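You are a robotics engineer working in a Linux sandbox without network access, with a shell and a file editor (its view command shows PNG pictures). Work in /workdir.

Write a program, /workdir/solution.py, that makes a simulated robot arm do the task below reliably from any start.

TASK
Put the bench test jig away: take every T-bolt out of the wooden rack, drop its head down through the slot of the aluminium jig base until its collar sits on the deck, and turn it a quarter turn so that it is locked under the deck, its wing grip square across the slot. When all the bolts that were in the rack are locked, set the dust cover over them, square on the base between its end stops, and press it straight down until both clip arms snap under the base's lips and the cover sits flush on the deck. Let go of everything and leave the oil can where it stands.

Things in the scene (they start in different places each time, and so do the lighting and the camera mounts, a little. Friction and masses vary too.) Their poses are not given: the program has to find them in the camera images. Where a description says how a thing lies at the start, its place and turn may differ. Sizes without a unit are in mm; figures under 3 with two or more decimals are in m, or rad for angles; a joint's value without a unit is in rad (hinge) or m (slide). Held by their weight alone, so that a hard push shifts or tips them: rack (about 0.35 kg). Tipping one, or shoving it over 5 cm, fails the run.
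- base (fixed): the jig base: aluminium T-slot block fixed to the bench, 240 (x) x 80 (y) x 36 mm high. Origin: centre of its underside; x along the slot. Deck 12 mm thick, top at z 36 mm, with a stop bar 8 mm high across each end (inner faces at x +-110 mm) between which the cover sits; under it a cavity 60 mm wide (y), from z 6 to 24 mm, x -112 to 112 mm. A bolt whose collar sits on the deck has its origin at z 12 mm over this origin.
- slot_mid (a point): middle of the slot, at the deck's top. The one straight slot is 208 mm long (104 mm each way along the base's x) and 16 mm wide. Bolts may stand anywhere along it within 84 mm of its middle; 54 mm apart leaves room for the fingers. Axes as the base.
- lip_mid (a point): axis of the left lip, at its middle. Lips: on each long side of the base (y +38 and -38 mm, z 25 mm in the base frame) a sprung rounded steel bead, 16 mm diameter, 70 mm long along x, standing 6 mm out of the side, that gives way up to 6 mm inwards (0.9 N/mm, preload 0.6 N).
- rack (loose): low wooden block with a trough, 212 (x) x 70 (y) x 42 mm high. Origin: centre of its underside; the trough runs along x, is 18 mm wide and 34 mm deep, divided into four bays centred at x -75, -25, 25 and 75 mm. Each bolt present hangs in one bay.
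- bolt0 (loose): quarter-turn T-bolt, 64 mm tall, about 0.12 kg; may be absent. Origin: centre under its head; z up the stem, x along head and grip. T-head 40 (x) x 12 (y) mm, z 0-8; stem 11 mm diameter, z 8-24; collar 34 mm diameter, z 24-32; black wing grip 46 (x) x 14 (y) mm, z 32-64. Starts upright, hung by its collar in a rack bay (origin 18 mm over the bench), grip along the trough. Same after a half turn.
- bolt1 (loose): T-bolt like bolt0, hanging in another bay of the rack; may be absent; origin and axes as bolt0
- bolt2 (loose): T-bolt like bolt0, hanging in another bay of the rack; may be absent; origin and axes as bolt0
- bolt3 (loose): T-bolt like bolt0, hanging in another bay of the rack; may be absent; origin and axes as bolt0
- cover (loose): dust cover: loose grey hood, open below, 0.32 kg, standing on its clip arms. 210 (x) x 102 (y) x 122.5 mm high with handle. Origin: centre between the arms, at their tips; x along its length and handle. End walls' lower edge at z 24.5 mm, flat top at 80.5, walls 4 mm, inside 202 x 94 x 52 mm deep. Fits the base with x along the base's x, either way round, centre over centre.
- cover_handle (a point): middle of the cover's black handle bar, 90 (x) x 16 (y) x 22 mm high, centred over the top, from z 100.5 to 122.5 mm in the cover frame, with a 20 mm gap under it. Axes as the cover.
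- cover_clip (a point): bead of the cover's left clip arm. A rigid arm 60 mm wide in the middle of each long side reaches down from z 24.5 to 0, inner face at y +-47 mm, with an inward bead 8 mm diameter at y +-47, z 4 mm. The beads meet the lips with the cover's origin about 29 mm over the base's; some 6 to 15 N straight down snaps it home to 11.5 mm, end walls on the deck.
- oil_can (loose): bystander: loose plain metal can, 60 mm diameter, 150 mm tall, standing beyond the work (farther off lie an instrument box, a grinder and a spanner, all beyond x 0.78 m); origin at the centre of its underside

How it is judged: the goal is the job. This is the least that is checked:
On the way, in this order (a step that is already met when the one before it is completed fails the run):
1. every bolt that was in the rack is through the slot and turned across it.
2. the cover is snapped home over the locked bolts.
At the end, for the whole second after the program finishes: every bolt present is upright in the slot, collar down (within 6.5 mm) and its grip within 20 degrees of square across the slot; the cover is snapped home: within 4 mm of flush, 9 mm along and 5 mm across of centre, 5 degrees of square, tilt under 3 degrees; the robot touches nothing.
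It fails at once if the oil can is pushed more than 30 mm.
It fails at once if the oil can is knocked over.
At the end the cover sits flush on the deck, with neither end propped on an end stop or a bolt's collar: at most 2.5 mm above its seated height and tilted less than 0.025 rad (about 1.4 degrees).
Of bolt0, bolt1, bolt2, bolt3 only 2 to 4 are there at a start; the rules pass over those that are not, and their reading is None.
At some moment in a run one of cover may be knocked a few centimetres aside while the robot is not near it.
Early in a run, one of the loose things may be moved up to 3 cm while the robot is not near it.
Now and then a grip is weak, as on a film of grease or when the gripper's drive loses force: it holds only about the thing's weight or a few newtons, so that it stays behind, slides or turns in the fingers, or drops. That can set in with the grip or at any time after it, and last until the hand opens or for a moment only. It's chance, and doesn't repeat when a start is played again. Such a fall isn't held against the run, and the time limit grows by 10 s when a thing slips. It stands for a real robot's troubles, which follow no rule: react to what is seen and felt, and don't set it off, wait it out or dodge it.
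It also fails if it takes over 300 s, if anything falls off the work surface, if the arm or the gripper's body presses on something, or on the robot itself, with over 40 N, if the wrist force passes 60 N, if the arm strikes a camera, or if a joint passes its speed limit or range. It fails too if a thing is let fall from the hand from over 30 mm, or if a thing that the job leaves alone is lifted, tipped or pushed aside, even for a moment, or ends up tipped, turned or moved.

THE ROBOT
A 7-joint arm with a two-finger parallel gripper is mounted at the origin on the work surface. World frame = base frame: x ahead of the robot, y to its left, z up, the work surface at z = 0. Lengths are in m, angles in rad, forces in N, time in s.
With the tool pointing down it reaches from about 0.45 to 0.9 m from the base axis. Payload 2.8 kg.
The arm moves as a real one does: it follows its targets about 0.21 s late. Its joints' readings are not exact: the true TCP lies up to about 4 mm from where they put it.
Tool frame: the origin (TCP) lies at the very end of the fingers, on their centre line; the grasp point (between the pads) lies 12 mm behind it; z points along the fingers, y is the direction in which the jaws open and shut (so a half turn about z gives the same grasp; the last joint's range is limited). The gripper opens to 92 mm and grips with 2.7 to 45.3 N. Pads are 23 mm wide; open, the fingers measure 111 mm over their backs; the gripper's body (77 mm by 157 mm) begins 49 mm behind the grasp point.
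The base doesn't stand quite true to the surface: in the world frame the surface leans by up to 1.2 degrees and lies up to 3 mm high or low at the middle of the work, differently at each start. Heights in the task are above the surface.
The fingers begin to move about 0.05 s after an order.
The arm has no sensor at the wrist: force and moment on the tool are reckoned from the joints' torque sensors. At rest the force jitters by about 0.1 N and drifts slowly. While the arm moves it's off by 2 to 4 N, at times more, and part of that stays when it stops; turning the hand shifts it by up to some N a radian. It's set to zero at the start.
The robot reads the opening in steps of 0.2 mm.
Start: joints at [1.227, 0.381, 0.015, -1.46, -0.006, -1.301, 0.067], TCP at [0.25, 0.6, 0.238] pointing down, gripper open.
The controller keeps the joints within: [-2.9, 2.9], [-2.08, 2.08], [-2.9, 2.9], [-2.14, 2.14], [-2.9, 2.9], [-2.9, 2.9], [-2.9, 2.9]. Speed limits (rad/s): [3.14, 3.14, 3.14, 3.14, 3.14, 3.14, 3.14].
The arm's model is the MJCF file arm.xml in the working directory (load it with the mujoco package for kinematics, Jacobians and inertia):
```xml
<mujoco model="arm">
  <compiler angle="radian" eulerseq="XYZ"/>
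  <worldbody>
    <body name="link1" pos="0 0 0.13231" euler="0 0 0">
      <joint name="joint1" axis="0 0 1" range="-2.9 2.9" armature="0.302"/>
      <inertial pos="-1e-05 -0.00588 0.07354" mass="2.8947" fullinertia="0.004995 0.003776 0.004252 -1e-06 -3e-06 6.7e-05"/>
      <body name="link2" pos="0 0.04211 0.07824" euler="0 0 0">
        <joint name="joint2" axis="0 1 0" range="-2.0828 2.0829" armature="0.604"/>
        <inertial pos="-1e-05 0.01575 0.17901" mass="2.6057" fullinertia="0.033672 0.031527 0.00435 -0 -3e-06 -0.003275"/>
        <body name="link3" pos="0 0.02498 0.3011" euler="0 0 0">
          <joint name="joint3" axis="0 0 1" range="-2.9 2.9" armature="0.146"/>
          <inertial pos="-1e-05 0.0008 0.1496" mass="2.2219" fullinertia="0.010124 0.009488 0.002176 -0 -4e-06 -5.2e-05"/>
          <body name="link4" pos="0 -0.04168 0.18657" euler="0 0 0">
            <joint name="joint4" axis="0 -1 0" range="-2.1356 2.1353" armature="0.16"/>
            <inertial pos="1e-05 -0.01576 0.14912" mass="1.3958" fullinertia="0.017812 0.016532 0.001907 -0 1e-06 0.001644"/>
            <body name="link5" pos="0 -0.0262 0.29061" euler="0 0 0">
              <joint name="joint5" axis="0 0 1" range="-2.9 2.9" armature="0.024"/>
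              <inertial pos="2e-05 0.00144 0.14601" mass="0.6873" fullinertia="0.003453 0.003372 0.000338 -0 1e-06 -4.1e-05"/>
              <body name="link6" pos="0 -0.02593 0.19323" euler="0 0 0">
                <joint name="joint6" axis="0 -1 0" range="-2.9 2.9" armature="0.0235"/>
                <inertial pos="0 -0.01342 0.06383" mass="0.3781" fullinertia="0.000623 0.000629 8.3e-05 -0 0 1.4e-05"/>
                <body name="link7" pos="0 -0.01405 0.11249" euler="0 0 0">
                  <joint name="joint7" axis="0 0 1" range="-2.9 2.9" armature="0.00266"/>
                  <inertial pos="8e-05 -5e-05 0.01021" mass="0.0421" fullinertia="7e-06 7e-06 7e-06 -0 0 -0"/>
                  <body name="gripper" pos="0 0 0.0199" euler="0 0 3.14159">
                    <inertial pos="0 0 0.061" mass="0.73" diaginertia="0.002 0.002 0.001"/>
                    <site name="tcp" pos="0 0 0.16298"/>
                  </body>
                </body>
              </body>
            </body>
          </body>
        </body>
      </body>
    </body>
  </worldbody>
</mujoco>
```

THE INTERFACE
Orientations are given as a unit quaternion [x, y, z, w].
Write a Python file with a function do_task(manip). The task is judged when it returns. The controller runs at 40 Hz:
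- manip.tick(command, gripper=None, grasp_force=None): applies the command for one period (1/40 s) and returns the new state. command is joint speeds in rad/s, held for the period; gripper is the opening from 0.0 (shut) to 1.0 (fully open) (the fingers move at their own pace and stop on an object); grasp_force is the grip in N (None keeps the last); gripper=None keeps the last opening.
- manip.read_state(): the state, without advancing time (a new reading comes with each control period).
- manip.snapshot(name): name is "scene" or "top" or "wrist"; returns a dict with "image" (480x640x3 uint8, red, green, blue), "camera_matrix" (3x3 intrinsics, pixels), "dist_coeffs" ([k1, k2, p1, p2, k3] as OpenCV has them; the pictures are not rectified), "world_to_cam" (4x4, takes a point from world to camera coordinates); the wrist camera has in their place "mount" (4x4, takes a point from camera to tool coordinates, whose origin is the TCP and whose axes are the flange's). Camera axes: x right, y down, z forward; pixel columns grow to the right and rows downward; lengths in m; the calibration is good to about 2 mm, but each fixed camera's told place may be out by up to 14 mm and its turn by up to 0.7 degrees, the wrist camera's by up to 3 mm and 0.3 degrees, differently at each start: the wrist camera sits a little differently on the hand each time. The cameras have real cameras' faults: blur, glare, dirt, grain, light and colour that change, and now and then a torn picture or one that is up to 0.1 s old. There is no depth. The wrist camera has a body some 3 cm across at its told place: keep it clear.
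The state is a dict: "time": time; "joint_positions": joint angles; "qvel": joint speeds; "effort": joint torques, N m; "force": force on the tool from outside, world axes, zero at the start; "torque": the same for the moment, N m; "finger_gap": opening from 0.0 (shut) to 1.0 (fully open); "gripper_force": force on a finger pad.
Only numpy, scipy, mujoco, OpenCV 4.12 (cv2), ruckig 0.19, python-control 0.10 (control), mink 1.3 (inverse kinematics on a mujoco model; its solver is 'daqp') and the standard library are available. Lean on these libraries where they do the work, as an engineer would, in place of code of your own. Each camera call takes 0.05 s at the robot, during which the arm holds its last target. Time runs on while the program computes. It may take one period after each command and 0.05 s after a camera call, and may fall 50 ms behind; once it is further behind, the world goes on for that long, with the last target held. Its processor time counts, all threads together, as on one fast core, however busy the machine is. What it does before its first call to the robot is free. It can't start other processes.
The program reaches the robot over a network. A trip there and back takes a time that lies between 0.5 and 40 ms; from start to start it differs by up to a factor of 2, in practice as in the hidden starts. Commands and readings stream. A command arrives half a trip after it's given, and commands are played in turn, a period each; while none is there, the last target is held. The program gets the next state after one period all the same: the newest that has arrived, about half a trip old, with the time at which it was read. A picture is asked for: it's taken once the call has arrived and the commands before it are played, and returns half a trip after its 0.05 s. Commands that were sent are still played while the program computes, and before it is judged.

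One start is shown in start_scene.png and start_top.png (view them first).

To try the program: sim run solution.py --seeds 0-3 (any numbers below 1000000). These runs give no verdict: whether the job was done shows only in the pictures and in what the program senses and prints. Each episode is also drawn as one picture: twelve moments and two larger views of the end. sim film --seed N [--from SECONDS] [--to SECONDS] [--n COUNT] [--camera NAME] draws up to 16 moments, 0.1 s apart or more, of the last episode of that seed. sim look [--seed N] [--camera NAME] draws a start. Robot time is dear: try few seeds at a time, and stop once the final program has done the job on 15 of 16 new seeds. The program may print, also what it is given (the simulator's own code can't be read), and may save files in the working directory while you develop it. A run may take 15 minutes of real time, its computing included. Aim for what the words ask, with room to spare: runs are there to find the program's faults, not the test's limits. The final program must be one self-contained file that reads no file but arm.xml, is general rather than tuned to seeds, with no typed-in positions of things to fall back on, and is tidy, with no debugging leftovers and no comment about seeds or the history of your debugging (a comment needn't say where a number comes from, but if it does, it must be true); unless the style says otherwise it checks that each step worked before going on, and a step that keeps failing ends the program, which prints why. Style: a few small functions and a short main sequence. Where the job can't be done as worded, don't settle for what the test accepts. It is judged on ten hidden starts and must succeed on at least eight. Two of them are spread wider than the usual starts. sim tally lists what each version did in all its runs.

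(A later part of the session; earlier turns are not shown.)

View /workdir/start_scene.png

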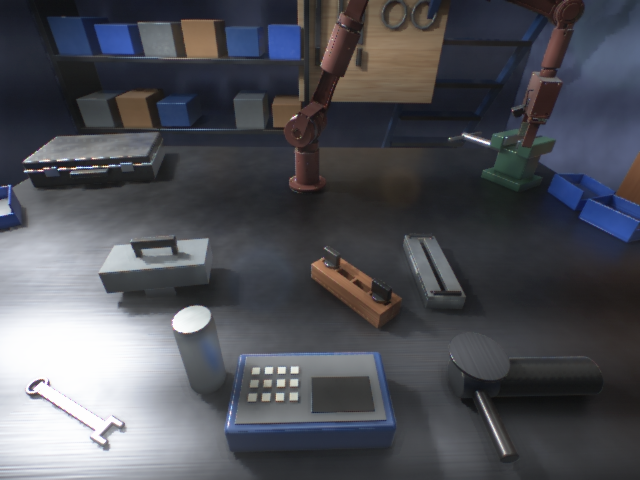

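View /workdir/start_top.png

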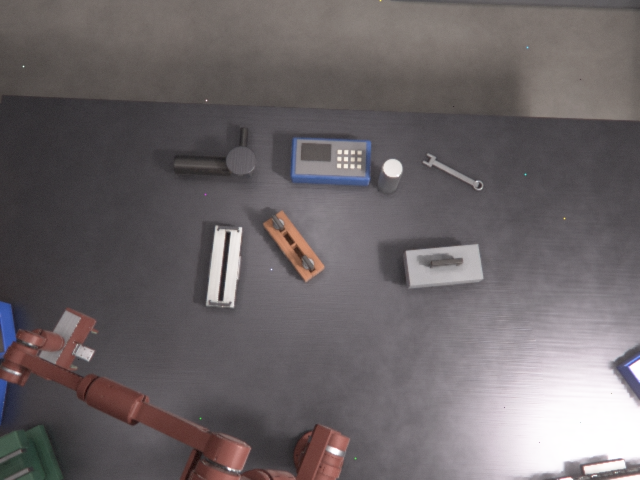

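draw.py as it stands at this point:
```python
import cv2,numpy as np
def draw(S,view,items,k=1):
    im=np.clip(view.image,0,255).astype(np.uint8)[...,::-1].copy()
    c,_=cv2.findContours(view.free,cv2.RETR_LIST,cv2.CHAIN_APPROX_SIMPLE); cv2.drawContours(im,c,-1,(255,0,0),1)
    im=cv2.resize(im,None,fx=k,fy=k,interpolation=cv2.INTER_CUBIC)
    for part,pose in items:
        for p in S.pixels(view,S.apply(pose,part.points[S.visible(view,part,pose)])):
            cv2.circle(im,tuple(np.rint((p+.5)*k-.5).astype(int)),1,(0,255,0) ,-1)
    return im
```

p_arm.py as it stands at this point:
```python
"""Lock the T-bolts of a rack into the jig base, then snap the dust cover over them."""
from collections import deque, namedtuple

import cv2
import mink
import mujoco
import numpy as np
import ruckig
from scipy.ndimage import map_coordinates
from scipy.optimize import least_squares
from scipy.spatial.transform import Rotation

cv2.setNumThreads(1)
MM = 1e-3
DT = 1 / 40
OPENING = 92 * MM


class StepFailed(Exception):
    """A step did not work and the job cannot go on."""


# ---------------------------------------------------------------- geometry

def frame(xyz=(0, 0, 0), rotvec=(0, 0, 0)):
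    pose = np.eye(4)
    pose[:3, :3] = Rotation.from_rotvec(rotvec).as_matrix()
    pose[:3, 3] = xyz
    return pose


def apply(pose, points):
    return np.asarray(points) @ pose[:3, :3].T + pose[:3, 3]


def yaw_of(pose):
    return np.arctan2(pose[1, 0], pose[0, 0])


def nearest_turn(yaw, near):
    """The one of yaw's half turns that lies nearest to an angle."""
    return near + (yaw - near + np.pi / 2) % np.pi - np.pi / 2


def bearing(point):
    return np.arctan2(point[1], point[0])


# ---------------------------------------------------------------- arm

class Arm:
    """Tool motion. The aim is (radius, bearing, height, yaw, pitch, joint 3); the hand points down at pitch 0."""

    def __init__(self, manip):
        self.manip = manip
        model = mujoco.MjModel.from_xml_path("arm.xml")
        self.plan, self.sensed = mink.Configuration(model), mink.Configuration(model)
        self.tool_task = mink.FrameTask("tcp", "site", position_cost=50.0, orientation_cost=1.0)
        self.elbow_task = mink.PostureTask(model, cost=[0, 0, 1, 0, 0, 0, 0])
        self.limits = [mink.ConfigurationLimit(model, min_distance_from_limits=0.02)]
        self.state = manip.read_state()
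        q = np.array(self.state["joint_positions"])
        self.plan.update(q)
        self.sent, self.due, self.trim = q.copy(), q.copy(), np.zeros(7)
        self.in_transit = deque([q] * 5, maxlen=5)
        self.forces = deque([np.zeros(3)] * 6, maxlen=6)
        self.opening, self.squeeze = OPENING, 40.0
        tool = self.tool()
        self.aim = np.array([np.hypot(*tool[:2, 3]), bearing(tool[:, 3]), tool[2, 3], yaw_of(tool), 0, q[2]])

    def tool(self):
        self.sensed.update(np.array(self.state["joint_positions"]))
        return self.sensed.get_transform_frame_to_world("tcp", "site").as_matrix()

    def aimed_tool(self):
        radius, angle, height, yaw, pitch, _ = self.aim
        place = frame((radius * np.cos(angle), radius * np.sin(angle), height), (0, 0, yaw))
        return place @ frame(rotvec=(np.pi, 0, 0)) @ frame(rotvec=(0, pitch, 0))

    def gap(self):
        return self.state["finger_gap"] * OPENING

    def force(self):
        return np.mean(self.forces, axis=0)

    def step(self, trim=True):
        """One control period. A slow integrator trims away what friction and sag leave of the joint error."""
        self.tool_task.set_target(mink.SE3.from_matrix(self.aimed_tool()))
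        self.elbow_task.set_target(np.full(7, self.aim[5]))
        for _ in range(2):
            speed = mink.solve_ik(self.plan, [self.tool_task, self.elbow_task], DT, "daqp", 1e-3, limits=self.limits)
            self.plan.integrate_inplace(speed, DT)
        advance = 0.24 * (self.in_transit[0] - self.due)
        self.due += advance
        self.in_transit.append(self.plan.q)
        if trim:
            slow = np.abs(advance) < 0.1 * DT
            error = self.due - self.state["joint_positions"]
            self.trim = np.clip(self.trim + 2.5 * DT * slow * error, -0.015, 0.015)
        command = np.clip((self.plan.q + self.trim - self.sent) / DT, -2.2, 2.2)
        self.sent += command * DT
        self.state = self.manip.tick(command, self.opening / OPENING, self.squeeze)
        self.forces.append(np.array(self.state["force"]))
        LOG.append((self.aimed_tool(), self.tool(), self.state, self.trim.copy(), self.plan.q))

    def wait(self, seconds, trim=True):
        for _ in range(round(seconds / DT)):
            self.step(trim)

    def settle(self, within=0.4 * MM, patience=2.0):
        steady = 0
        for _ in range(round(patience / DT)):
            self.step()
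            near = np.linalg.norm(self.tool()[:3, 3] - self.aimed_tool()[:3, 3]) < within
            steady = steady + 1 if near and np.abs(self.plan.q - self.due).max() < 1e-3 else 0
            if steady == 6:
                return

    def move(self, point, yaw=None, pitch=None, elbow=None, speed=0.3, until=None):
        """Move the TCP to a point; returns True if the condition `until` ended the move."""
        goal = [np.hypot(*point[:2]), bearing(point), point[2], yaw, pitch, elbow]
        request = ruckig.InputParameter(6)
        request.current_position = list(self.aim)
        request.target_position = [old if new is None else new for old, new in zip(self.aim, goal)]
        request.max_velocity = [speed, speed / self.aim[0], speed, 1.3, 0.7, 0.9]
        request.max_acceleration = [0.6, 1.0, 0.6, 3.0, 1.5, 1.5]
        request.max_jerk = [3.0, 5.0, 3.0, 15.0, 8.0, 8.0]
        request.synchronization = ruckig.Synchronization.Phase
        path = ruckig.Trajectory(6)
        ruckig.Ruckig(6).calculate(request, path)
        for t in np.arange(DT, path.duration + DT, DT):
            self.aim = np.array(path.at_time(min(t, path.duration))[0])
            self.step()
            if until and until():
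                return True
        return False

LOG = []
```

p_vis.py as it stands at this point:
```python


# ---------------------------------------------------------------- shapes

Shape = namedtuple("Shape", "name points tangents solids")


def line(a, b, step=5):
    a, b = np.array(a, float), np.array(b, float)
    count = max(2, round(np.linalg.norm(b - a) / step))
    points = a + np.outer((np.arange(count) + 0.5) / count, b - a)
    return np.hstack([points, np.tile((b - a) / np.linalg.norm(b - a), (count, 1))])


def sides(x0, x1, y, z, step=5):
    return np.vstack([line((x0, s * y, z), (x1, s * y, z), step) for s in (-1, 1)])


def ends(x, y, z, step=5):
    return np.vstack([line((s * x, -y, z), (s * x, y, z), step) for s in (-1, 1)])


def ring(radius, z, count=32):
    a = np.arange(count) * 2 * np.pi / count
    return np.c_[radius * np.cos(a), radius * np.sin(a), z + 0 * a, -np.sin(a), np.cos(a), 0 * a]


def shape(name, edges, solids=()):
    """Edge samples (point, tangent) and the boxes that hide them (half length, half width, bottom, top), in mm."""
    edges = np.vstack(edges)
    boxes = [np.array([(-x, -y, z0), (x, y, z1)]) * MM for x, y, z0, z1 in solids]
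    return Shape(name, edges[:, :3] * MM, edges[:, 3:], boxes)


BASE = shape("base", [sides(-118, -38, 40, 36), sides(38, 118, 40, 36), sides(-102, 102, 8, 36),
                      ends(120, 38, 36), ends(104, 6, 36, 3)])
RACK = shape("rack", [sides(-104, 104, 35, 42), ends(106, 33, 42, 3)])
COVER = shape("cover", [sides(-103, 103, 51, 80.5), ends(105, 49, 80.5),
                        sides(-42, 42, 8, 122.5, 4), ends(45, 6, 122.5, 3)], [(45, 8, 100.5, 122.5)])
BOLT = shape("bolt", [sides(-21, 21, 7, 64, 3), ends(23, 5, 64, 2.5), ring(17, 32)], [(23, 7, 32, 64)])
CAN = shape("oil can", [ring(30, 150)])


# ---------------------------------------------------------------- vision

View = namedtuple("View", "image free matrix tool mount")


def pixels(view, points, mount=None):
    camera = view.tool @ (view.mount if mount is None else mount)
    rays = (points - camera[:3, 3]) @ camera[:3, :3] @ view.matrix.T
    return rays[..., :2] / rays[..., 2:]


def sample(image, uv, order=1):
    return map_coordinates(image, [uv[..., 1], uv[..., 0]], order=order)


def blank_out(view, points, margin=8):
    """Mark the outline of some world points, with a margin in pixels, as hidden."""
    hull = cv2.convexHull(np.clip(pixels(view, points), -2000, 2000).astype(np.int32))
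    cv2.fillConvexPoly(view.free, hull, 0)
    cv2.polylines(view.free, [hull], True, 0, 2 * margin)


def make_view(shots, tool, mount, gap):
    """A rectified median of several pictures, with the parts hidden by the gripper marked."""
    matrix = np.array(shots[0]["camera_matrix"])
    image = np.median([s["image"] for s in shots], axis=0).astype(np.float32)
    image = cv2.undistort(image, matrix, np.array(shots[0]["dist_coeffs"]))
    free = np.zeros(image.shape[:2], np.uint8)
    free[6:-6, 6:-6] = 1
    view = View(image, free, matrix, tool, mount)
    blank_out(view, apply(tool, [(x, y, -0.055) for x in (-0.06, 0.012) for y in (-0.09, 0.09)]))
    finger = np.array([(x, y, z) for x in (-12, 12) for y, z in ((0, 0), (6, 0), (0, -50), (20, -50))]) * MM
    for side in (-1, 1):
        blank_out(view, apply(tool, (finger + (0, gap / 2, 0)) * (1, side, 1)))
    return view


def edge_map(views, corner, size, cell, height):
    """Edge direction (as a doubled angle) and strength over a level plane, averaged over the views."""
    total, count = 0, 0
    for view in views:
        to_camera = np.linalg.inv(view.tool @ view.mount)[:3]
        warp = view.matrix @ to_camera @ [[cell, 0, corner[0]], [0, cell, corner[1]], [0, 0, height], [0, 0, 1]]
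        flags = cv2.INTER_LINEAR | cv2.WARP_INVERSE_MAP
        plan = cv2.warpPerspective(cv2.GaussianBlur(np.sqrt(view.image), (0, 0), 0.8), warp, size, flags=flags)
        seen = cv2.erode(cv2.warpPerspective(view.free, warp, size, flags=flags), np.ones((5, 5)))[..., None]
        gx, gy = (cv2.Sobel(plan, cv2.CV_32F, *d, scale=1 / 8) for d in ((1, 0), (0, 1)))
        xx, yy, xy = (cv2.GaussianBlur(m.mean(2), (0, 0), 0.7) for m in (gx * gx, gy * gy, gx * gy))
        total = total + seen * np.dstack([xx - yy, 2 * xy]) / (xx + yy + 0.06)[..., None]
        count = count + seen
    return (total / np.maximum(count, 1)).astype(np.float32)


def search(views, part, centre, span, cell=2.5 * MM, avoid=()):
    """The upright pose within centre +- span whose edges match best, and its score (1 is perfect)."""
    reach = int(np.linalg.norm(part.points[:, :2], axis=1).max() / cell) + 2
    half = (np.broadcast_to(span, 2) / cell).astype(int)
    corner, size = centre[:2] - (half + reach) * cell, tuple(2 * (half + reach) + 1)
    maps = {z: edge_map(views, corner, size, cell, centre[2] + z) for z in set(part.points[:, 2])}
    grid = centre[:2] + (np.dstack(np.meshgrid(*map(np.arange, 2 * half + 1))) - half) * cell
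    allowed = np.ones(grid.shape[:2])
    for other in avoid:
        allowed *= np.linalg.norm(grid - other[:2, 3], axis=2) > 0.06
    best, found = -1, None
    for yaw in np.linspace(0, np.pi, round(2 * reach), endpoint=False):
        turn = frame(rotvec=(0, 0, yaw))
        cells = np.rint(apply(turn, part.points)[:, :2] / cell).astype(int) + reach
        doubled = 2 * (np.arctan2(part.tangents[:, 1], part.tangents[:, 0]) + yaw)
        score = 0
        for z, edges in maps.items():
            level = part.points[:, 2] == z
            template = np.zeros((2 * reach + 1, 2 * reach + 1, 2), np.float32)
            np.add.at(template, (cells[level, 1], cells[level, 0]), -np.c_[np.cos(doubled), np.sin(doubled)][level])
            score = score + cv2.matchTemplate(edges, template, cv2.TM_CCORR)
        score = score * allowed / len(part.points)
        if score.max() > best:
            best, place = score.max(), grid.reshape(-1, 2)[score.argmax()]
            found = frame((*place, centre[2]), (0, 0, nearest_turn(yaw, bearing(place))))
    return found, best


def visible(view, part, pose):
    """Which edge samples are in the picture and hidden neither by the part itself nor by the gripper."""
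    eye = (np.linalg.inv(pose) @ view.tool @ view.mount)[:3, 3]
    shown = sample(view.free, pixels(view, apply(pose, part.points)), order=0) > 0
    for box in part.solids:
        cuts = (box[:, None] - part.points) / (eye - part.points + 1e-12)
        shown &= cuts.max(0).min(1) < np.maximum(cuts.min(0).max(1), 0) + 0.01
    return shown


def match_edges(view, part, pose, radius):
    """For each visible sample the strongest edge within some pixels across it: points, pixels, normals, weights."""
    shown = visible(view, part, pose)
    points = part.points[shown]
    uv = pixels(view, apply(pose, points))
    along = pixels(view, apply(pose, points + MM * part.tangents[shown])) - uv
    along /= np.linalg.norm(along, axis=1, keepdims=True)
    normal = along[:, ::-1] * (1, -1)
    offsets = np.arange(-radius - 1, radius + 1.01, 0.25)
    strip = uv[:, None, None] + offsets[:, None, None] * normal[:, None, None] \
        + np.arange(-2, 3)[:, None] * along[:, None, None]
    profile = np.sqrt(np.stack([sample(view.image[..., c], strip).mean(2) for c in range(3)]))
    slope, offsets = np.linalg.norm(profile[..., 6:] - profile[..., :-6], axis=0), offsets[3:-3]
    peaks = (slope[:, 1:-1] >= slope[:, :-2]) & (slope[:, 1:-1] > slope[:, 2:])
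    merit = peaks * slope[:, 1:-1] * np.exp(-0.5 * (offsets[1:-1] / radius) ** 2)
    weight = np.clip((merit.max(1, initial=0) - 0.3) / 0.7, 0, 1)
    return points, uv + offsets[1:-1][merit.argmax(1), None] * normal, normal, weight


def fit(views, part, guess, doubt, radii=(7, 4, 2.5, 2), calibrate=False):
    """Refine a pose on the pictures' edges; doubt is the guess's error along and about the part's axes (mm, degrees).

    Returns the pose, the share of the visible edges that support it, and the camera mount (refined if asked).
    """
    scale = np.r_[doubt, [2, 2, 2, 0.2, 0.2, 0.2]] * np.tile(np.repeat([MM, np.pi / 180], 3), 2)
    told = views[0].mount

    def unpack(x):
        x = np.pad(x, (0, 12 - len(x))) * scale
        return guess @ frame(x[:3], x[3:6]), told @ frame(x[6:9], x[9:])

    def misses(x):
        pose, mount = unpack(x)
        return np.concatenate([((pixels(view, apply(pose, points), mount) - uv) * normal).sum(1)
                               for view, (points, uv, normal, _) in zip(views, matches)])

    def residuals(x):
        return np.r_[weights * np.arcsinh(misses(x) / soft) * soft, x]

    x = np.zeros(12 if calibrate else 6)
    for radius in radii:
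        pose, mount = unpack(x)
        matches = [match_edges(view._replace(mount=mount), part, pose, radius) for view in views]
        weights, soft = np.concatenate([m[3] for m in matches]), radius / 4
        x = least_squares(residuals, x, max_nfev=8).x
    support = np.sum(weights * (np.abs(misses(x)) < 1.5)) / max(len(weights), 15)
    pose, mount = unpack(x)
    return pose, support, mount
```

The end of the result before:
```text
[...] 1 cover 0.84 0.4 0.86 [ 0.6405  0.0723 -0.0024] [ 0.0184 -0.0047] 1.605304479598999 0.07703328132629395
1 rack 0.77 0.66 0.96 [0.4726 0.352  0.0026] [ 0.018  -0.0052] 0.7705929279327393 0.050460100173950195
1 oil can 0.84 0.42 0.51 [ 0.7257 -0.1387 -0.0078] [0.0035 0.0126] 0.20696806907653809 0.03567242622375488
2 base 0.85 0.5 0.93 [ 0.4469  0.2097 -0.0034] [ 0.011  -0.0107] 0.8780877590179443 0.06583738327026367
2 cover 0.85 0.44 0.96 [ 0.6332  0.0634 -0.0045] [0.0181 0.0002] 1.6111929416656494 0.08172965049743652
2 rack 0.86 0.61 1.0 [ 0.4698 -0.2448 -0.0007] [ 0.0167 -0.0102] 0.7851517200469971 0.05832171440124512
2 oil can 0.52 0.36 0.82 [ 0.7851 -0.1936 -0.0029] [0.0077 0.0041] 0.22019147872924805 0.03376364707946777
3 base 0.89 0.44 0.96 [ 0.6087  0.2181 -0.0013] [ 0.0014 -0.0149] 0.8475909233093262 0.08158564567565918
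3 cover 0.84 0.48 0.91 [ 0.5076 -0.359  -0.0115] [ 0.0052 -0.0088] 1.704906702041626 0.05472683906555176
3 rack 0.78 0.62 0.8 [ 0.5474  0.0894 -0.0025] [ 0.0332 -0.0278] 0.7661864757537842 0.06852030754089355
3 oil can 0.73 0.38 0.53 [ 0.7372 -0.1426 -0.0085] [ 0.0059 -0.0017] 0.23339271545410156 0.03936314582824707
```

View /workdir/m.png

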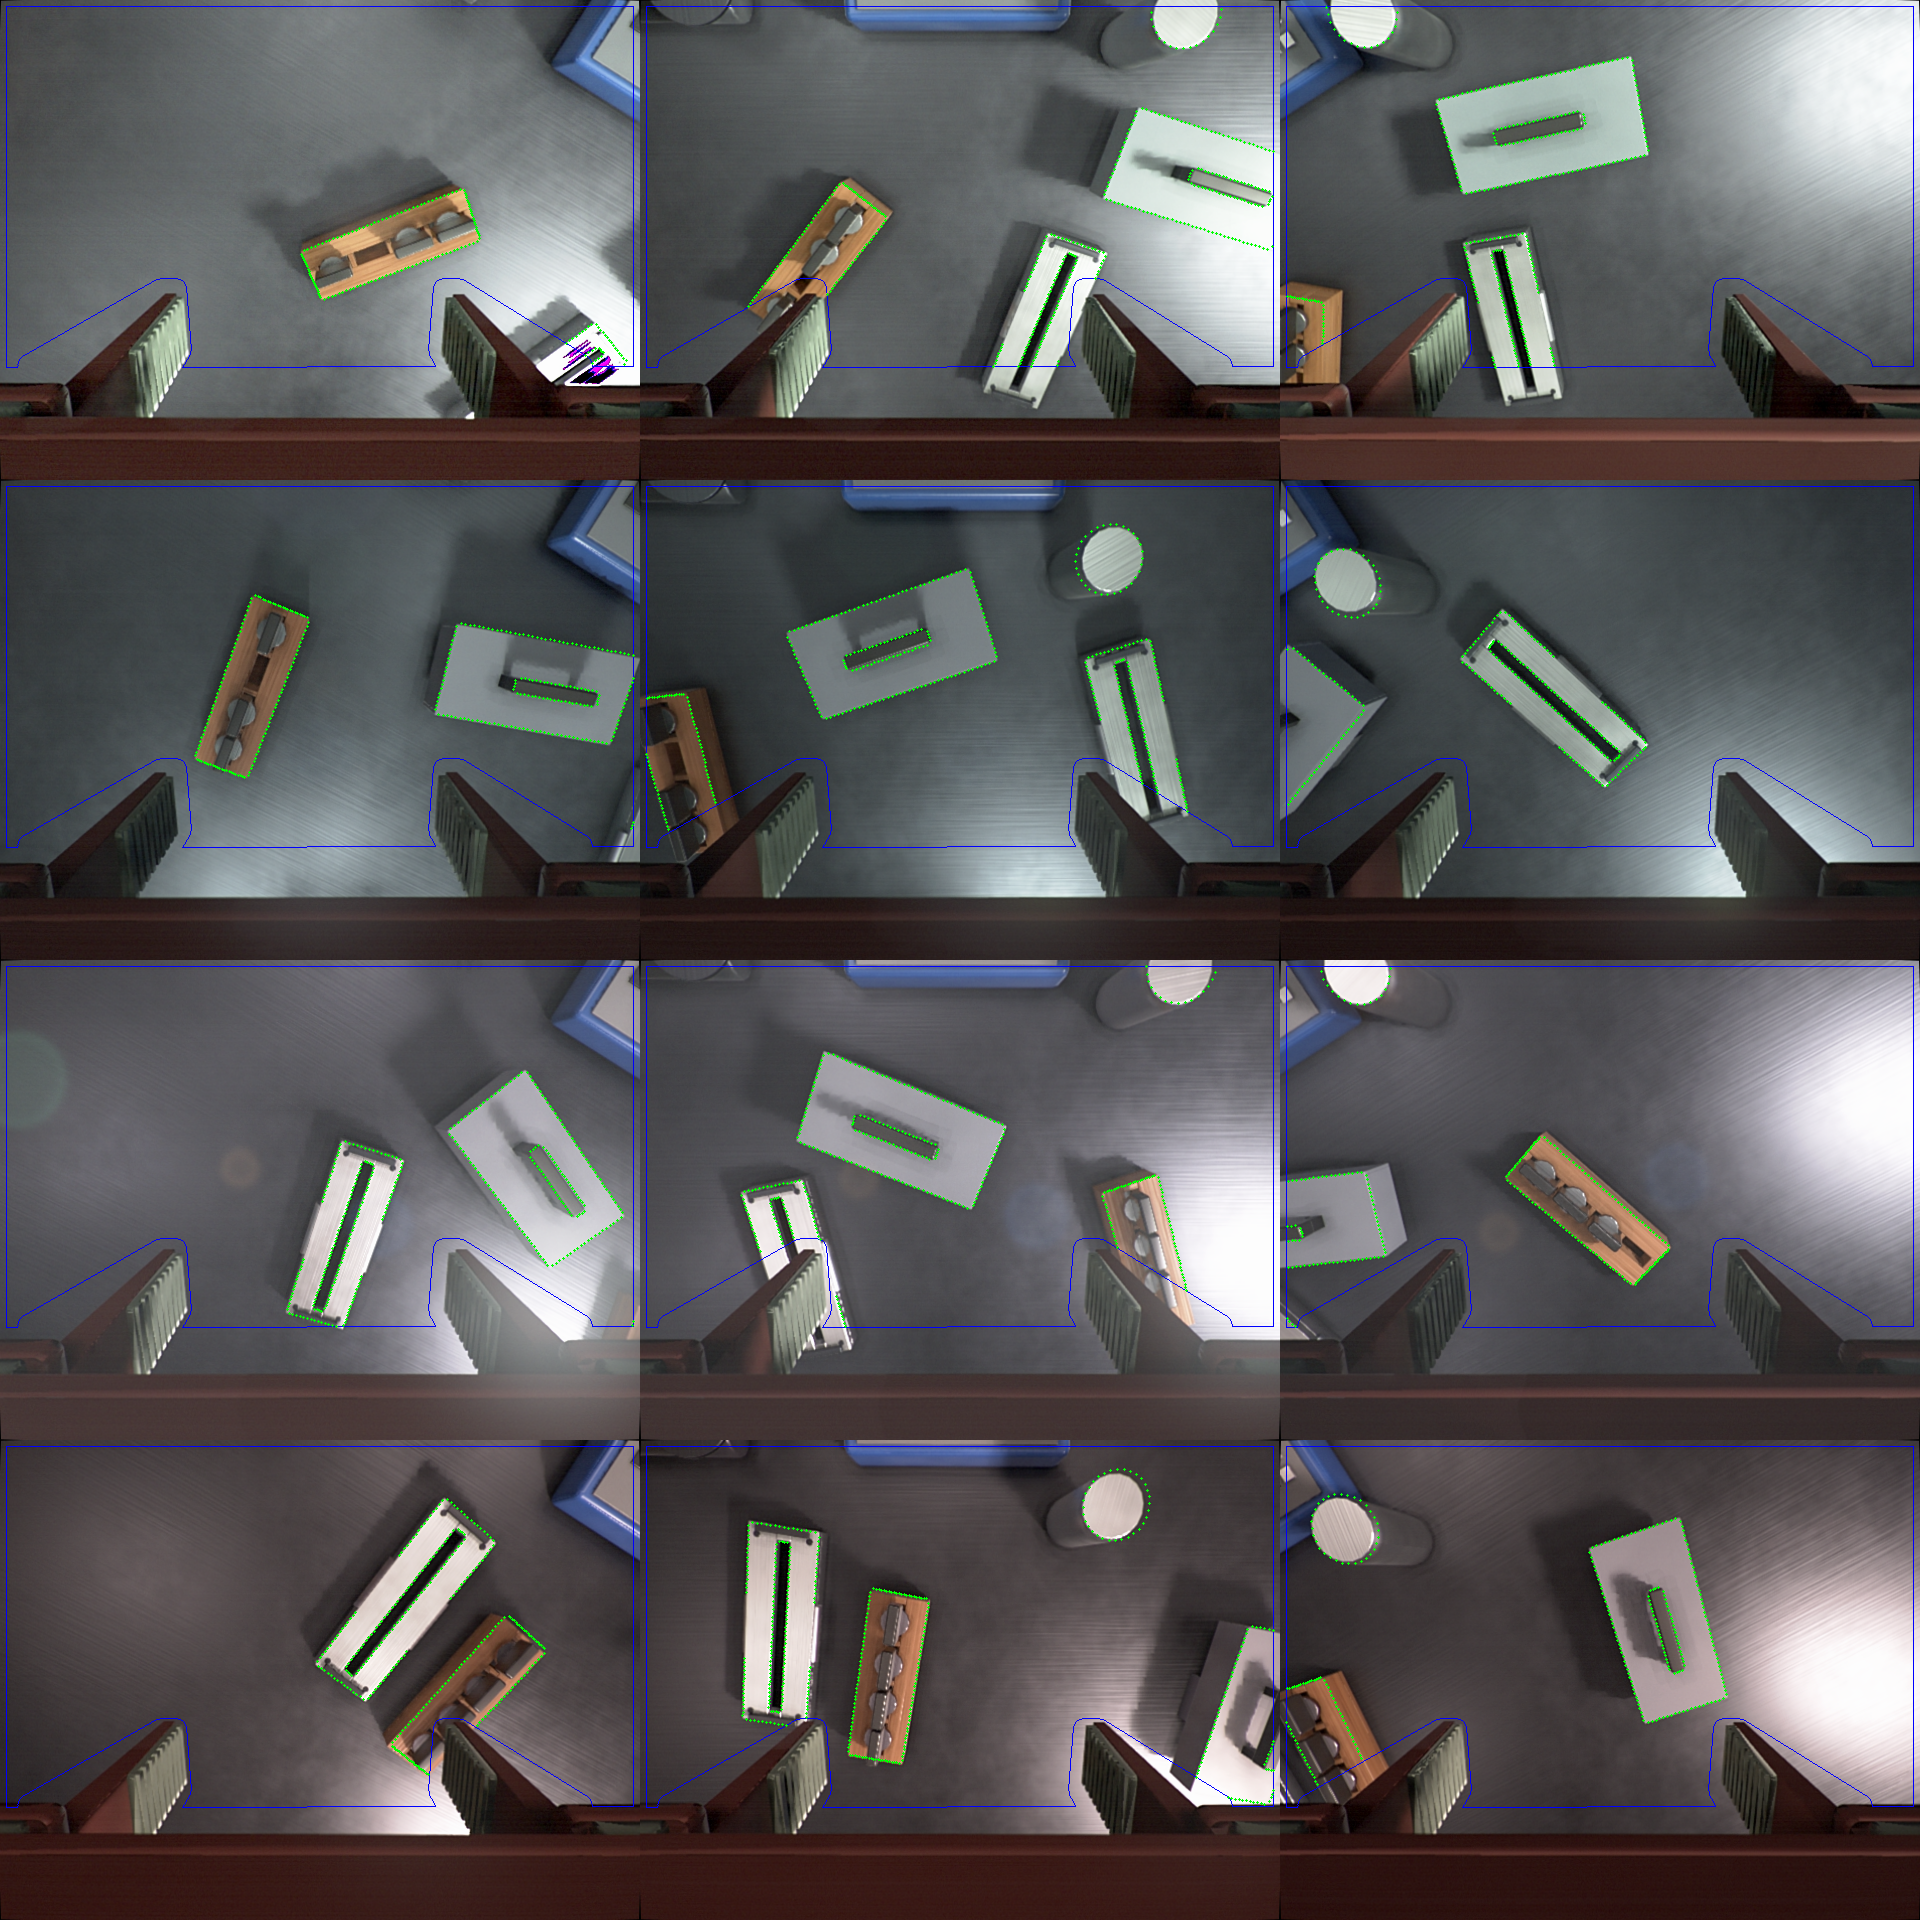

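```bash
cd /workdir; python - <<'E'
s=open('p_arm.py').read()
a=s.index("        self.sent, self.due"); b=s.index("        self.opening, self.squeeze")
s=s[:a]+"""        self.sent, self.trim, self.rests = q.copy(), np.zeros(7), 0
        self.forces = deque([np.zeros(3)] * 4, maxlen=4)
        self.mount = np.array(manip.snapshot("wrist")["mount"])
"""+s[b:]
a=s.index("    def step("); b=s.index("    def move(")
s=s[:a]+'''    def step(self):
        """One control period towards the aim; at the limit of reach the hand leans rather than misses its place."""
        self.tool_task.set_target(mink.SE3.from_matrix(self.aimed_tool()))
        self.elbow_task.set_target(np.full(7, self.aim[5]))
        for _ in range(2):
            speed = mink.solve_ik(self.plan, [self.tool_task, self.elbow_task], DT, "daqp", 1e-3, limits=self.limits)
            self.plan.integrate_inplace(speed, DT)
        command = np.clip((self.plan.q + self.trim - self.sent) / DT, -2.2, 2.2)
        self.sent += command * DT
        self.state = self.manip.tick(command, self.opening / OPENING, GRIP_FORCE)
        self.forces.append(np.array(self.state["force"]))

    def wait(self, seconds):
        for _ in range(round(seconds / DT)):
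            self.step()

    def settle(self):
        """Wait until the tool stands still, and learn from what is left of the joints' error."""
        self.wait(0.35)
        trail = deque(maxlen=8)
        while len(trail) < 8 or (np.ptp(trail, axis=0).max() > 0.25 * MM and self.state["time"] < deadline):
            deadline = deadline if trail else self.state["time"] + 1.5
            self.step()
            trail.append(self.tool()[:3, 3])

    def learn_trim(self):
        """At rest in free air, take up part of the steady offset between the joints and their targets."""
        self.rests += 1
        self.trim += max(1 / self.rests, 0.25) * (self.plan.q - self.state["joint_positions"])

'''+s[b:]
s=s.replace('''        trail = deque(maxlen=8)
        while len(trail) < 8 or (np.ptp(trail, axis=0).max() > 0.25 * MM and self.state["time"] < deadline):
            deadline = deadline if trail else self.state["time"] + 1.5
            self.step()
            trail.append(self.tool()[:3, 3])
''','''        trail = deque(maxlen=8)
        for _ in range(60):
            self.step()
            trail.append(self.tool()[:3, 3])
            if len(trail) == 8 and np.ptp(trail, axis=0).max() < 0.25 * MM:
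                return
''').replace('''"""Wait until the tool stands still, and learn from what is left of the joints' error."""''','"""Wait until the tool stands still."""')
s=s.replace("self.opening, self.squeeze = OPENING, 40.0","self.opening = OPENING").replace("OPENING = 92 * MM\n","OPENING = 92 * MM\nGRIP_FORCE = 40.0\n")
s=s.replace("\nLOG = []\n",'''
    def point(self):
        return self.aimed_tool()[:3, 3]

    def to_height(self, height, **how):
        return self.move((*self.point()[:2], height), **how)

    def feel_down(self, height, limit=7.0, speed=0.015):
        """Descend until the tool meets a force or the height; returns the height of the contact, or None."""
        resting = self.force()[2]
        def pressed():
            return self.force()[2] - resting > limit
        self.to_height(height, speed=speed, until=pressed)
        for _ in range(16):
            if pressed():
                self.aim[2] = self.tool()[2, 3]
                self.wait(0.3)
                return self.aim[2]
            self.step()
        return None

    def fingers(self, opening):
        """Open or shut the fingers and wait until they stop; returns the gap."""
        self.opening = opening
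        self.wait(0.2)
        for _ in range(15):
            before = self.gap()
            self.wait(0.1)
            if abs(self.gap() - before) < 0.3 * MM:
                break
        return self.gap()

    def look(self):
        """A view from the wrist camera, taken at rest."""
        self.settle()
        shots = [self.manip.snapshot("wrist") for _ in range(3)]
        self.step()
        self.learn_trim()
        return make_view(shots, self.tool(), self.mount, self.gap())
''')
open('p_arm.py','w').write(s)
s=open('p_vis.py').read()
s=s.replace("ring(30, 150)","ring(28, 150)").replace("(x, y, -0.055) for x in (-0.06, 0.012)","(x, y, -0.055) for x in (-0.06, 0.006)")
open('p_vis.py','w').write(s)
E
cat > p_task.py <<'E'


# ---------------------------------------------------------------- finding things

BAYS = np.array([-75, -25, 25, 75]) * MM
SEAT_SPACING = 47 * MM
LOOK_HEIGHT = 0.22
BOLT_GRIP = 38 * MM
COVER_GRIP = 100 * MM


def elbow_for(*points):
    """Joint 3 for working at some points: swinging the elbow out brings the hand closer to the robot."""
    return float(np.clip((min(np.hypot(*p[:2]) for p in points) - 0.48) / 0.064, -1.4, 0))


def survey(arm):
    """Rough poses of the base, the cover, the rack and the oil can, from three high views."""
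    arm.opening, views = OPENING, []
    for angle in np.array([0.5, 0, -0.5]) * (1 if arm.aim[1] > 0 else -1):
        arm.move((0.65 * np.cos(angle), 0.65 * np.sin(angle), 0.44), yaw=angle, elbow=0, speed=0.5)
        views.append(arm.look())
    found = {}
    for part in (BASE, COVER, RACK, CAN):
        middle, span = ((0.76, 0, 0), (0.1, 0.5)) if part is CAN else ((0.55, 0, 0), (0.23, 0.52))
        pose, score = search(views, part, np.array(middle), span, avoid=found.values())
        found[part.name] = fit(views, part, pose, (4, 4, 6, 0.7, 0.7, 2))[0]
    return found


def look_at(arm, pose, elbow, height=LOOK_HEIGHT, back=0.012):
    arm.opening = OPENING
    arm.move(apply(pose, (-back, 0, height)), yaw_of(pose), 0, elbow)
    return arm.look()


def relocate(arm, part, pose, elbow, height):
    """Measure a loose part from straight above, following it if it has been moved; returns its pose and the view."""
    for _ in range(3):
        view = look_at(arm, pose, elbow, height)
        rough, _ = search([view], part, pose[:3, 3], 0.08)
        rough = frame(rough[:3, 3], (0, 0, nearest_turn(yaw_of(rough), yaw_of(pose))))
        fine, support, _ = fit([view], part, rough, (4, 4, 5, 0.7, 0.7, 2))
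        moved = np.linalg.norm(fine[:2, 3] - pose[:2, 3]) > 0.012 or abs(yaw_of(fine) - yaw_of(pose)) > 0.12
        if support > 0.6 and not moved:
            return fine, view
        pose = fine if support > 0.45 else survey(arm)[part.name]
    raise StepFailed(f"cannot find the {part.name}")


def measure_base(arm, base, elbow):
    """The base's exact pose. Turning the hand above it also reveals how the camera sits on the hand."""
    views = []
    for turn, height in ((np.pi / 2, 0.21), (-np.pi / 2, 0.21), (0, 0.21), (0, 0.12)):
        arm.move(apply(base, (0, 0, height)), yaw_of(base) + turn, 0, elbow)
        views.append(arm.look())
    base, support, arm.mount = fit(views, BASE, base, (5, 5, 5, 0.7, 0.7, 1), (12, 8, 5, 3, 2), calibrate=True)
    if support < 0.5:
        raise StepFailed("cannot measure the base")
    return base


def woodiness(view, rack, x, y, z):
    spots = apply(rack, [(x + dx * MM, side * y * MM, z * MM) for dx in range(-6, 7, 2) for side in (-1, 1)])
    red, blue = (sample(view.image[..., c], pixels(view, spots)) for c in (0, 2))
    return np.median((red - blue) / (red + blue + 1))


def bolts_in_rack(view, rack):
    """Poses of the bolts, whose grey collars hide the wood beside the trough."""
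    bolts = []
    for x in BAYS:
        if woodiness(view, rack, x, 13, 50) < 0.6 * woodiness(view, rack, x, 27, 42):
            bolts.append(fit([view], BOLT, rack @ frame((x, 0, 18 * MM)), (2, 1.5, 1, 0.5, 0.5, 3), (5, 3, 2))[0])
    return bolts


def plan_seats(base, count, can):
    """Places along the slot, nearest first, that keep the hand clear of the oil can and within reach."""
    row = (np.arange(count) - (count - 1) / 2) * SEAT_SPACING

    def merit(shift):
        points = apply(base, [(x + shift, 0, 0) for x in row])[:, :2]
        clear = np.linalg.norm(points - can[:2, 3], axis=1).min() - 0.14
        reach = np.linalg.norm(points, axis=1).min() - 0.47
        return 10 * min(clear, 0) + min(reach, 0) - 0.1 * abs(shift)

    return row + max(np.linspace(-1, 1, 41) * (79 * MM - row[-1]), key=merit)


# ---------------------------------------------------------------- bolts

def carry_height(start, goal, radius, things):
    """How high the underside of a load of some radius must be to pass over everything near its way."""
    share = np.linspace(0, 1, 30)
    reach = np.interp(share, (0, 1), (np.hypot(*start[:2]), np.hypot(*goal[:2])))
    angle = np.interp(share, (0, 1), (bearing(start), bearing(goal)))
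    way = np.c_[reach * np.cos(angle), reach * np.sin(angle)]
    sizes = {"base": (0.13, 0.076), "rack": (0.115, 0.082), "cover": (0.12, 0.123), "oil can": (0.035, 0.15)}
    return 0.018 + max(pose[2, 3] + sizes[name][1] for name, pose in things.items()
                       if np.linalg.norm(way - pose[:2, 3], axis=1).min() < radius + sizes[name][0] + 0.02)


def grasp(arm, pose, height, width, opening):
    """Come down on an upright part and shut the fingers across it; returns whether it is between them."""
    arm.opening = opening
    arm.move(apply(pose, (0, 0, height + 0.04)), nearest_turn(yaw_of(pose), arm.aim[3]))
    arm.settle()
    goal = apply(pose, (0, 0, height))
    resting = arm.force()[2]
    if arm.move(goal, speed=0.04, until=lambda: arm.force()[2] - resting > 9):
        return False
    arm.settle()
    return abs(arm.fingers(0) - width) < 3 * MM


def line_up(arm, point, yaw):
    """Bring the TCP exactly to a point, correcting what friction leaves of the error."""
    aim = np.array(point)
    for _ in range(3):
        arm.move(aim, yaw)
        arm.settle()
        error = point - arm.tool()[:3, 3]
        if np.linalg.norm(error[:2]) < 0.6 * MM:
            return
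        aim[:2] += 0.7 * error[:2]


def insert(arm, base, x, placed):
    """Lower the held bolt through the slot until its collar sits on the deck; returns the base as seen from there."""
    for sideways in np.array([0, 1.5, -1.5]) * MM:
        arm.move(apply(base, (x, 0, 46 * MM + BOLT_GRIP)), speed=0.12)
        view = arm.look()
        for pose in [view.tool @ frame((0, 0, BOLT_GRIP), (np.pi, 0, 0)), *placed]:
            blank_out(view, apply(pose, BOLT.points))
        seen = fit([view], BASE, base, (0.7, 1.5, 0.7, 0.1, 0.1, 0.3), (7, 4, 3))[0]
        line_up(arm, apply(seen, (x, sideways, 43 * MM + BOLT_GRIP)), yaw_of(seen))
        seated = apply(seen, (x, 0, 12 * MM + BOLT_GRIP))[2]
        contact = arm.feel_down(seated - 6 * MM)
        if contact is None or contact < seated + 10 * MM:
            return seen
    raise StepFailed("the bolt does not enter the slot")


def turn_across(arm, base, x):
    """Let the bolt settle on its collar, grip it afresh and give it a quarter turn."""
    arm.fingers(24 * MM)
    arm.fingers(0)
    way = 1 if arm.aim[3] < arm.aim[1] + 0.4 * arm.aim[5] else -1
    arm.move(arm.point() + (0, 0, MM), yaw_of(base) + way * np.pi / 2)
    arm.settle()
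    arm.fingers(26 * MM)


def move_bolt(arm, things, bolt, x, elbow, placed):
    base = things["base"]
    if not grasp(arm, bolt, BOLT_GRIP, 14 * MM, 40 * MM):
        arm.fingers(40 * MM)
        arm.to_height(0.2)
        return None
    seat = apply(base, (x, 0, 0))
    height = carry_height(arm.point(), seat, 0.03, things) + BOLT_GRIP
    arm.to_height(arm.point()[2] + 0.03, speed=0.06)
    arm.to_height(height)
    arm.look()
    if arm.gap() < 10 * MM:
        arm.to_height(0.2)
        return None
    arm.move((*seat[:2], height), yaw_of(base), 0, elbow)
    seen = insert(arm, base, x, placed)
    turn_across(arm, seen, x)
    arm.to_height(0.12)
    arm.opening = OPENING
    arm.move(apply(base, (x - 0.04, 0, 0.17)), yaw_of(base))
    view = arm.look()
    pose, _ = search([view], BOLT, apply(base, (x, 0, 12 * MM)), 0.012, cell=MM)
    pose = fit([view], BOLT, pose, (2, 2, 3, 1, 1, 4), (5, 3, 2))[0]
    arm.to_height(0.2)
    return pose


def lock_bolts(arm, things):
    def look_in_rack():
        elbow = elbow_for(*apply(things["rack"], [(x, 0, 0) for x in BAYS]))
        things["rack"], view = relocate(arm, RACK, things["rack"], elbow, LOOK_HEIGHT)
        return bolts_in_rack(view, things["rack"])

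    seats = plan_seats(things["base"], len(look_in_rack()), things["oil can"])
    elbow = elbow_for(*apply(things["base"], [(x, 0, 0) for x in seats]))
    things["base"] = measure_base(arm, things["base"], elbow)
    arm.to_height(0.2)
    placed = []
    for _ in range(len(seats) + 3):
        bolts = look_in_rack()
        if not bolts:
            break
        pose = move_bolt(arm, things, bolts[0], seats[len(placed)], elbow, placed)
        if pose is not None:
            placed.append(pose)
        if len(placed) == len(seats):
            break


# ---------------------------------------------------------------- cover

def fit_cover(arm, things):
    base = things["base"]
    elbow = elbow_for(base[:3, 3])
    base = fit([look_at(arm, base, elbow)], BASE, base, (2, 2, 1, 0.1, 0.1, 0.3))[0]
    arm.to_height(0.26)
    cover, _ = relocate(arm, COVER, things["cover"], elbow_for(things["cover"][:3, 3]), 0.26)
    grasp(arm, cover, COVER_GRIP, 16 * MM, 50 * MM)
    others = {name: pose for name, pose in things.items() if name != "cover"}
    height = carry_height(arm.point(), base[:3, 3], 0.12, others) + COVER_GRIP
    arm.to_height(height, speed=0.12)
    arm.look()
    arm.move((*base[:2, 3], height), yaw_of(base), 0, elbow, speed=0.2)
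    view = arm.look()
    held = fit([view], COVER, view.tool @ frame((0, 0, COVER_GRIP), (np.pi, 0, 0)), (3, 1, 3, 0.5, 2, 0.5), (12, 7, 4, 2))[0]
    line_up(arm, apply(base, (0, 0, 0.052 + COVER_GRIP)), yaw_of(base))
    arm.feel_down(base[2, 3] + COVER_GRIP + 5 * MM, limit=24)
    arm.fingers(50 * MM)
    arm.to_height(0.2)
    view = look_at(arm, base, elbow, 0.26)
    fit([view], COVER, base @ frame((0, 0, 11.5 * MM)), (3, 3, 8, 1.5, 1.5, 1), (10, 6, 3, 2))


def do_task(manip):
    arm = Arm(manip)
    try:
        things = survey(arm)
        lock_bolts(arm, things)
        fit_cover(arm, things)
    except StepFailed as failure:
        print("Stopped:", failure)
E
cat > hooks.py <<'E'


# ======== development logging
import pickle as _pk, os as _os, time as _tm, traceback as _tb
_L=dict(ticks=[],views=[],fits=[],ev=[]); _A=[None]
def _t(): return _A[0].state['time'] if _A[0] else 0
def _say(*a): _L['ev'].append('%6.1f '%_t()+' '.join(map(str,a)))
def _ps(p):
    return '(%.1f %.1f %.1f | %.1f %.1f yaw %.1f)'%(*(p[:3,3]*1e3),*np.degrees(p[:2,2]),np.degrees(yaw_of(p)))
def _fmt(r):
    if isinstance(r,np.ndarray) and r.shape==(4,4): return _ps(r)
    if isinstance(r,View): return 'view'
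    if isinstance(r,Shape): return r.name
    if isinstance(r,(Arm,dict)): return ''
    if isinstance(r,(tuple,list)): return '['+' '.join(map(_fmt,r))+']'
    if isinstance(r,(float,np.floating)): return '%.4f'%r
    if isinstance(r,np.ndarray): return str(r.round(4))
    return str(r)
_step=Arm.step
def _s(self):
    _A[0]=self; _step(self); s=self.state
    _L['ticks'].append(np.r_[s['time'],self.point(),self.tool()[:3,3],s['force'],self.gap(),s['gripper_force'],self.opening,s['joint_positions'],s['torque']])
Arm.step=_s
_mv=make_view
def make_view(*a):
    v=_mv(*a); _L['views'].append((_t(),v)); return v
_fit=fit
def fit(views,part,guess,*a,**k):
    r=_fit(views,part,guess,*a,**k); ids=[i for i,(_,v) in enumerate(_L['views']) if any(v.image is w.image for w in views)]
    _L['fits'].append((ids,part.name,r[0],r[1])); _say('   fit',part.name,ids,_ps(r[0]),'sup %.2f'%r[1],'d',_ps(np.linalg.inv(guess)@r[0]), ('mount '+_ps(np.linalg.inv(views[0].mount)@r[2])) if k.get('calibrate') else ''); return r
def _wrap(f,n,args=False):
    def g(*a,**k):
        r=f(*a,**k); _say(n,_fmt(a) if args else '','->',_fmt(r)); return r
    return g
for _n in 'search woodiness plan_seats carry_height grasp insert turn_across move_bolt'.split()+_EXTRA:
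    if _n in globals(): globals()[_n]=_wrap(globals()[_n],_n)
Arm.feel_down=_wrap(Arm.feel_down,'feel',True)
_do=do_task
def do_task(m):
    try: _do(m)
    except Exception: print(_tb.format_exc())
    finally:
        _L['views']=[(t,(cv2.imencode('.jpg',v.image.astype(np.uint8),[1,97])[1],np.packbits(v.free),*v[2:])) for t,v in _L['views']]
        n='data/r%s.pkl'%_os.urandom(2).hex(); _pk.dump(_L,open(n,'wb')); print('log',n)
E
cat > build.sh <<'E'
cat p_arm.py p_vis.py p_task.py > solution.py
(cat solution.py; echo "_EXTRA='$(cat extra.txt 2>/dev/null)'.split()"; cat hooks.py) > dev.py
E
cat > show.py <<'E'
import pickle,sys,cv2,numpy as np,solution as S
from draw import draw
def load(n):
    L=pickle.load(open(f'data/r{n}.pkl','rb'))
    L['V']=[S.View(cv2.imdecode(v[0],1).astype(np.float32),np.unpackbits(v[1]).reshape(480,640),*v[2:]) for t,v in L['views']]
    L['T']=np.array(L['ticks']); return L
if __name__=='__main__':
    L=load(sys.argv[1]); mode=sys.argv[2]
    parts={p.name:p for p in vars(S).values() if isinstance(p,S.Shape)}
    if mode=='ev': print('\n'.join(L['ev']))
    if mode=='v':
        ids=[int(i) for i in sys.argv[3:]] or range(len(L['V'])); ims=[]
        for i in ids:
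            im=draw(S,L['V'][i],[(parts[n],p) for I,n,p,s in L['fits'] if i in I and n in parts]); cv2.putText(im,'%d t=%.1f'%(i,L['views'][i][0]),(10,465),0,.8,(0,255,255),2); ims.append(im)
        c=3 if len(ims)<=12 else 5
        while len(ims)%c: ims.append(ims[0]*0)
        m=np.vstack([np.hstack(ims[i:i+c]) for i in range(0,len(ims),c)])
        cv2.imwrite('m.png',m if c==3 else cv2.resize(m,None,fx=.62,fy=.62,interpolation=cv2.INTER_AREA))
    if mode=='p':
        import matplotlib.pyplot as plt
        T=L['T']
        if len(sys.argv)>3: T=T[(T[:,0]>float(sys.argv[3]))&(T[:,0]<float(sys.argv[4]))]
        f,a=plt.subplots(4,1,figsize=(18,11),sharex=True);t=T[:,0]
        a[0].plot(t,T[:,[3,6]]*1e3);a[1].plot(t,(T[:,4:7]-T[:,1:4])*1e3);a[1].set_ylim(-4,4);a[2].plot(t,T[:,7:10]);a[3].plot(t,T[:,10]*1e3,t,T[:,11])
        [x.grid() for x in a];plt.tight_layout();plt.savefig('m2.png')
E
sh build.sh; time sim run dev.py --seeds 1
```

```text
seed 1: ran (135.74 s, 5.23 s of it while the program computed)
  peaks (forces smoothed over 0.04 s; joint_speed as a share of its limit): {'wrist_N': 26.42, 'joint_speed': 0.57}
  printed:
    log data/rcd2e.pkl
seed 1 drawn, picture: /workdir/pics/film_6_1.png
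1 run

real	2m29.807s
user	0m0.036s
sys	0m0.005s
```

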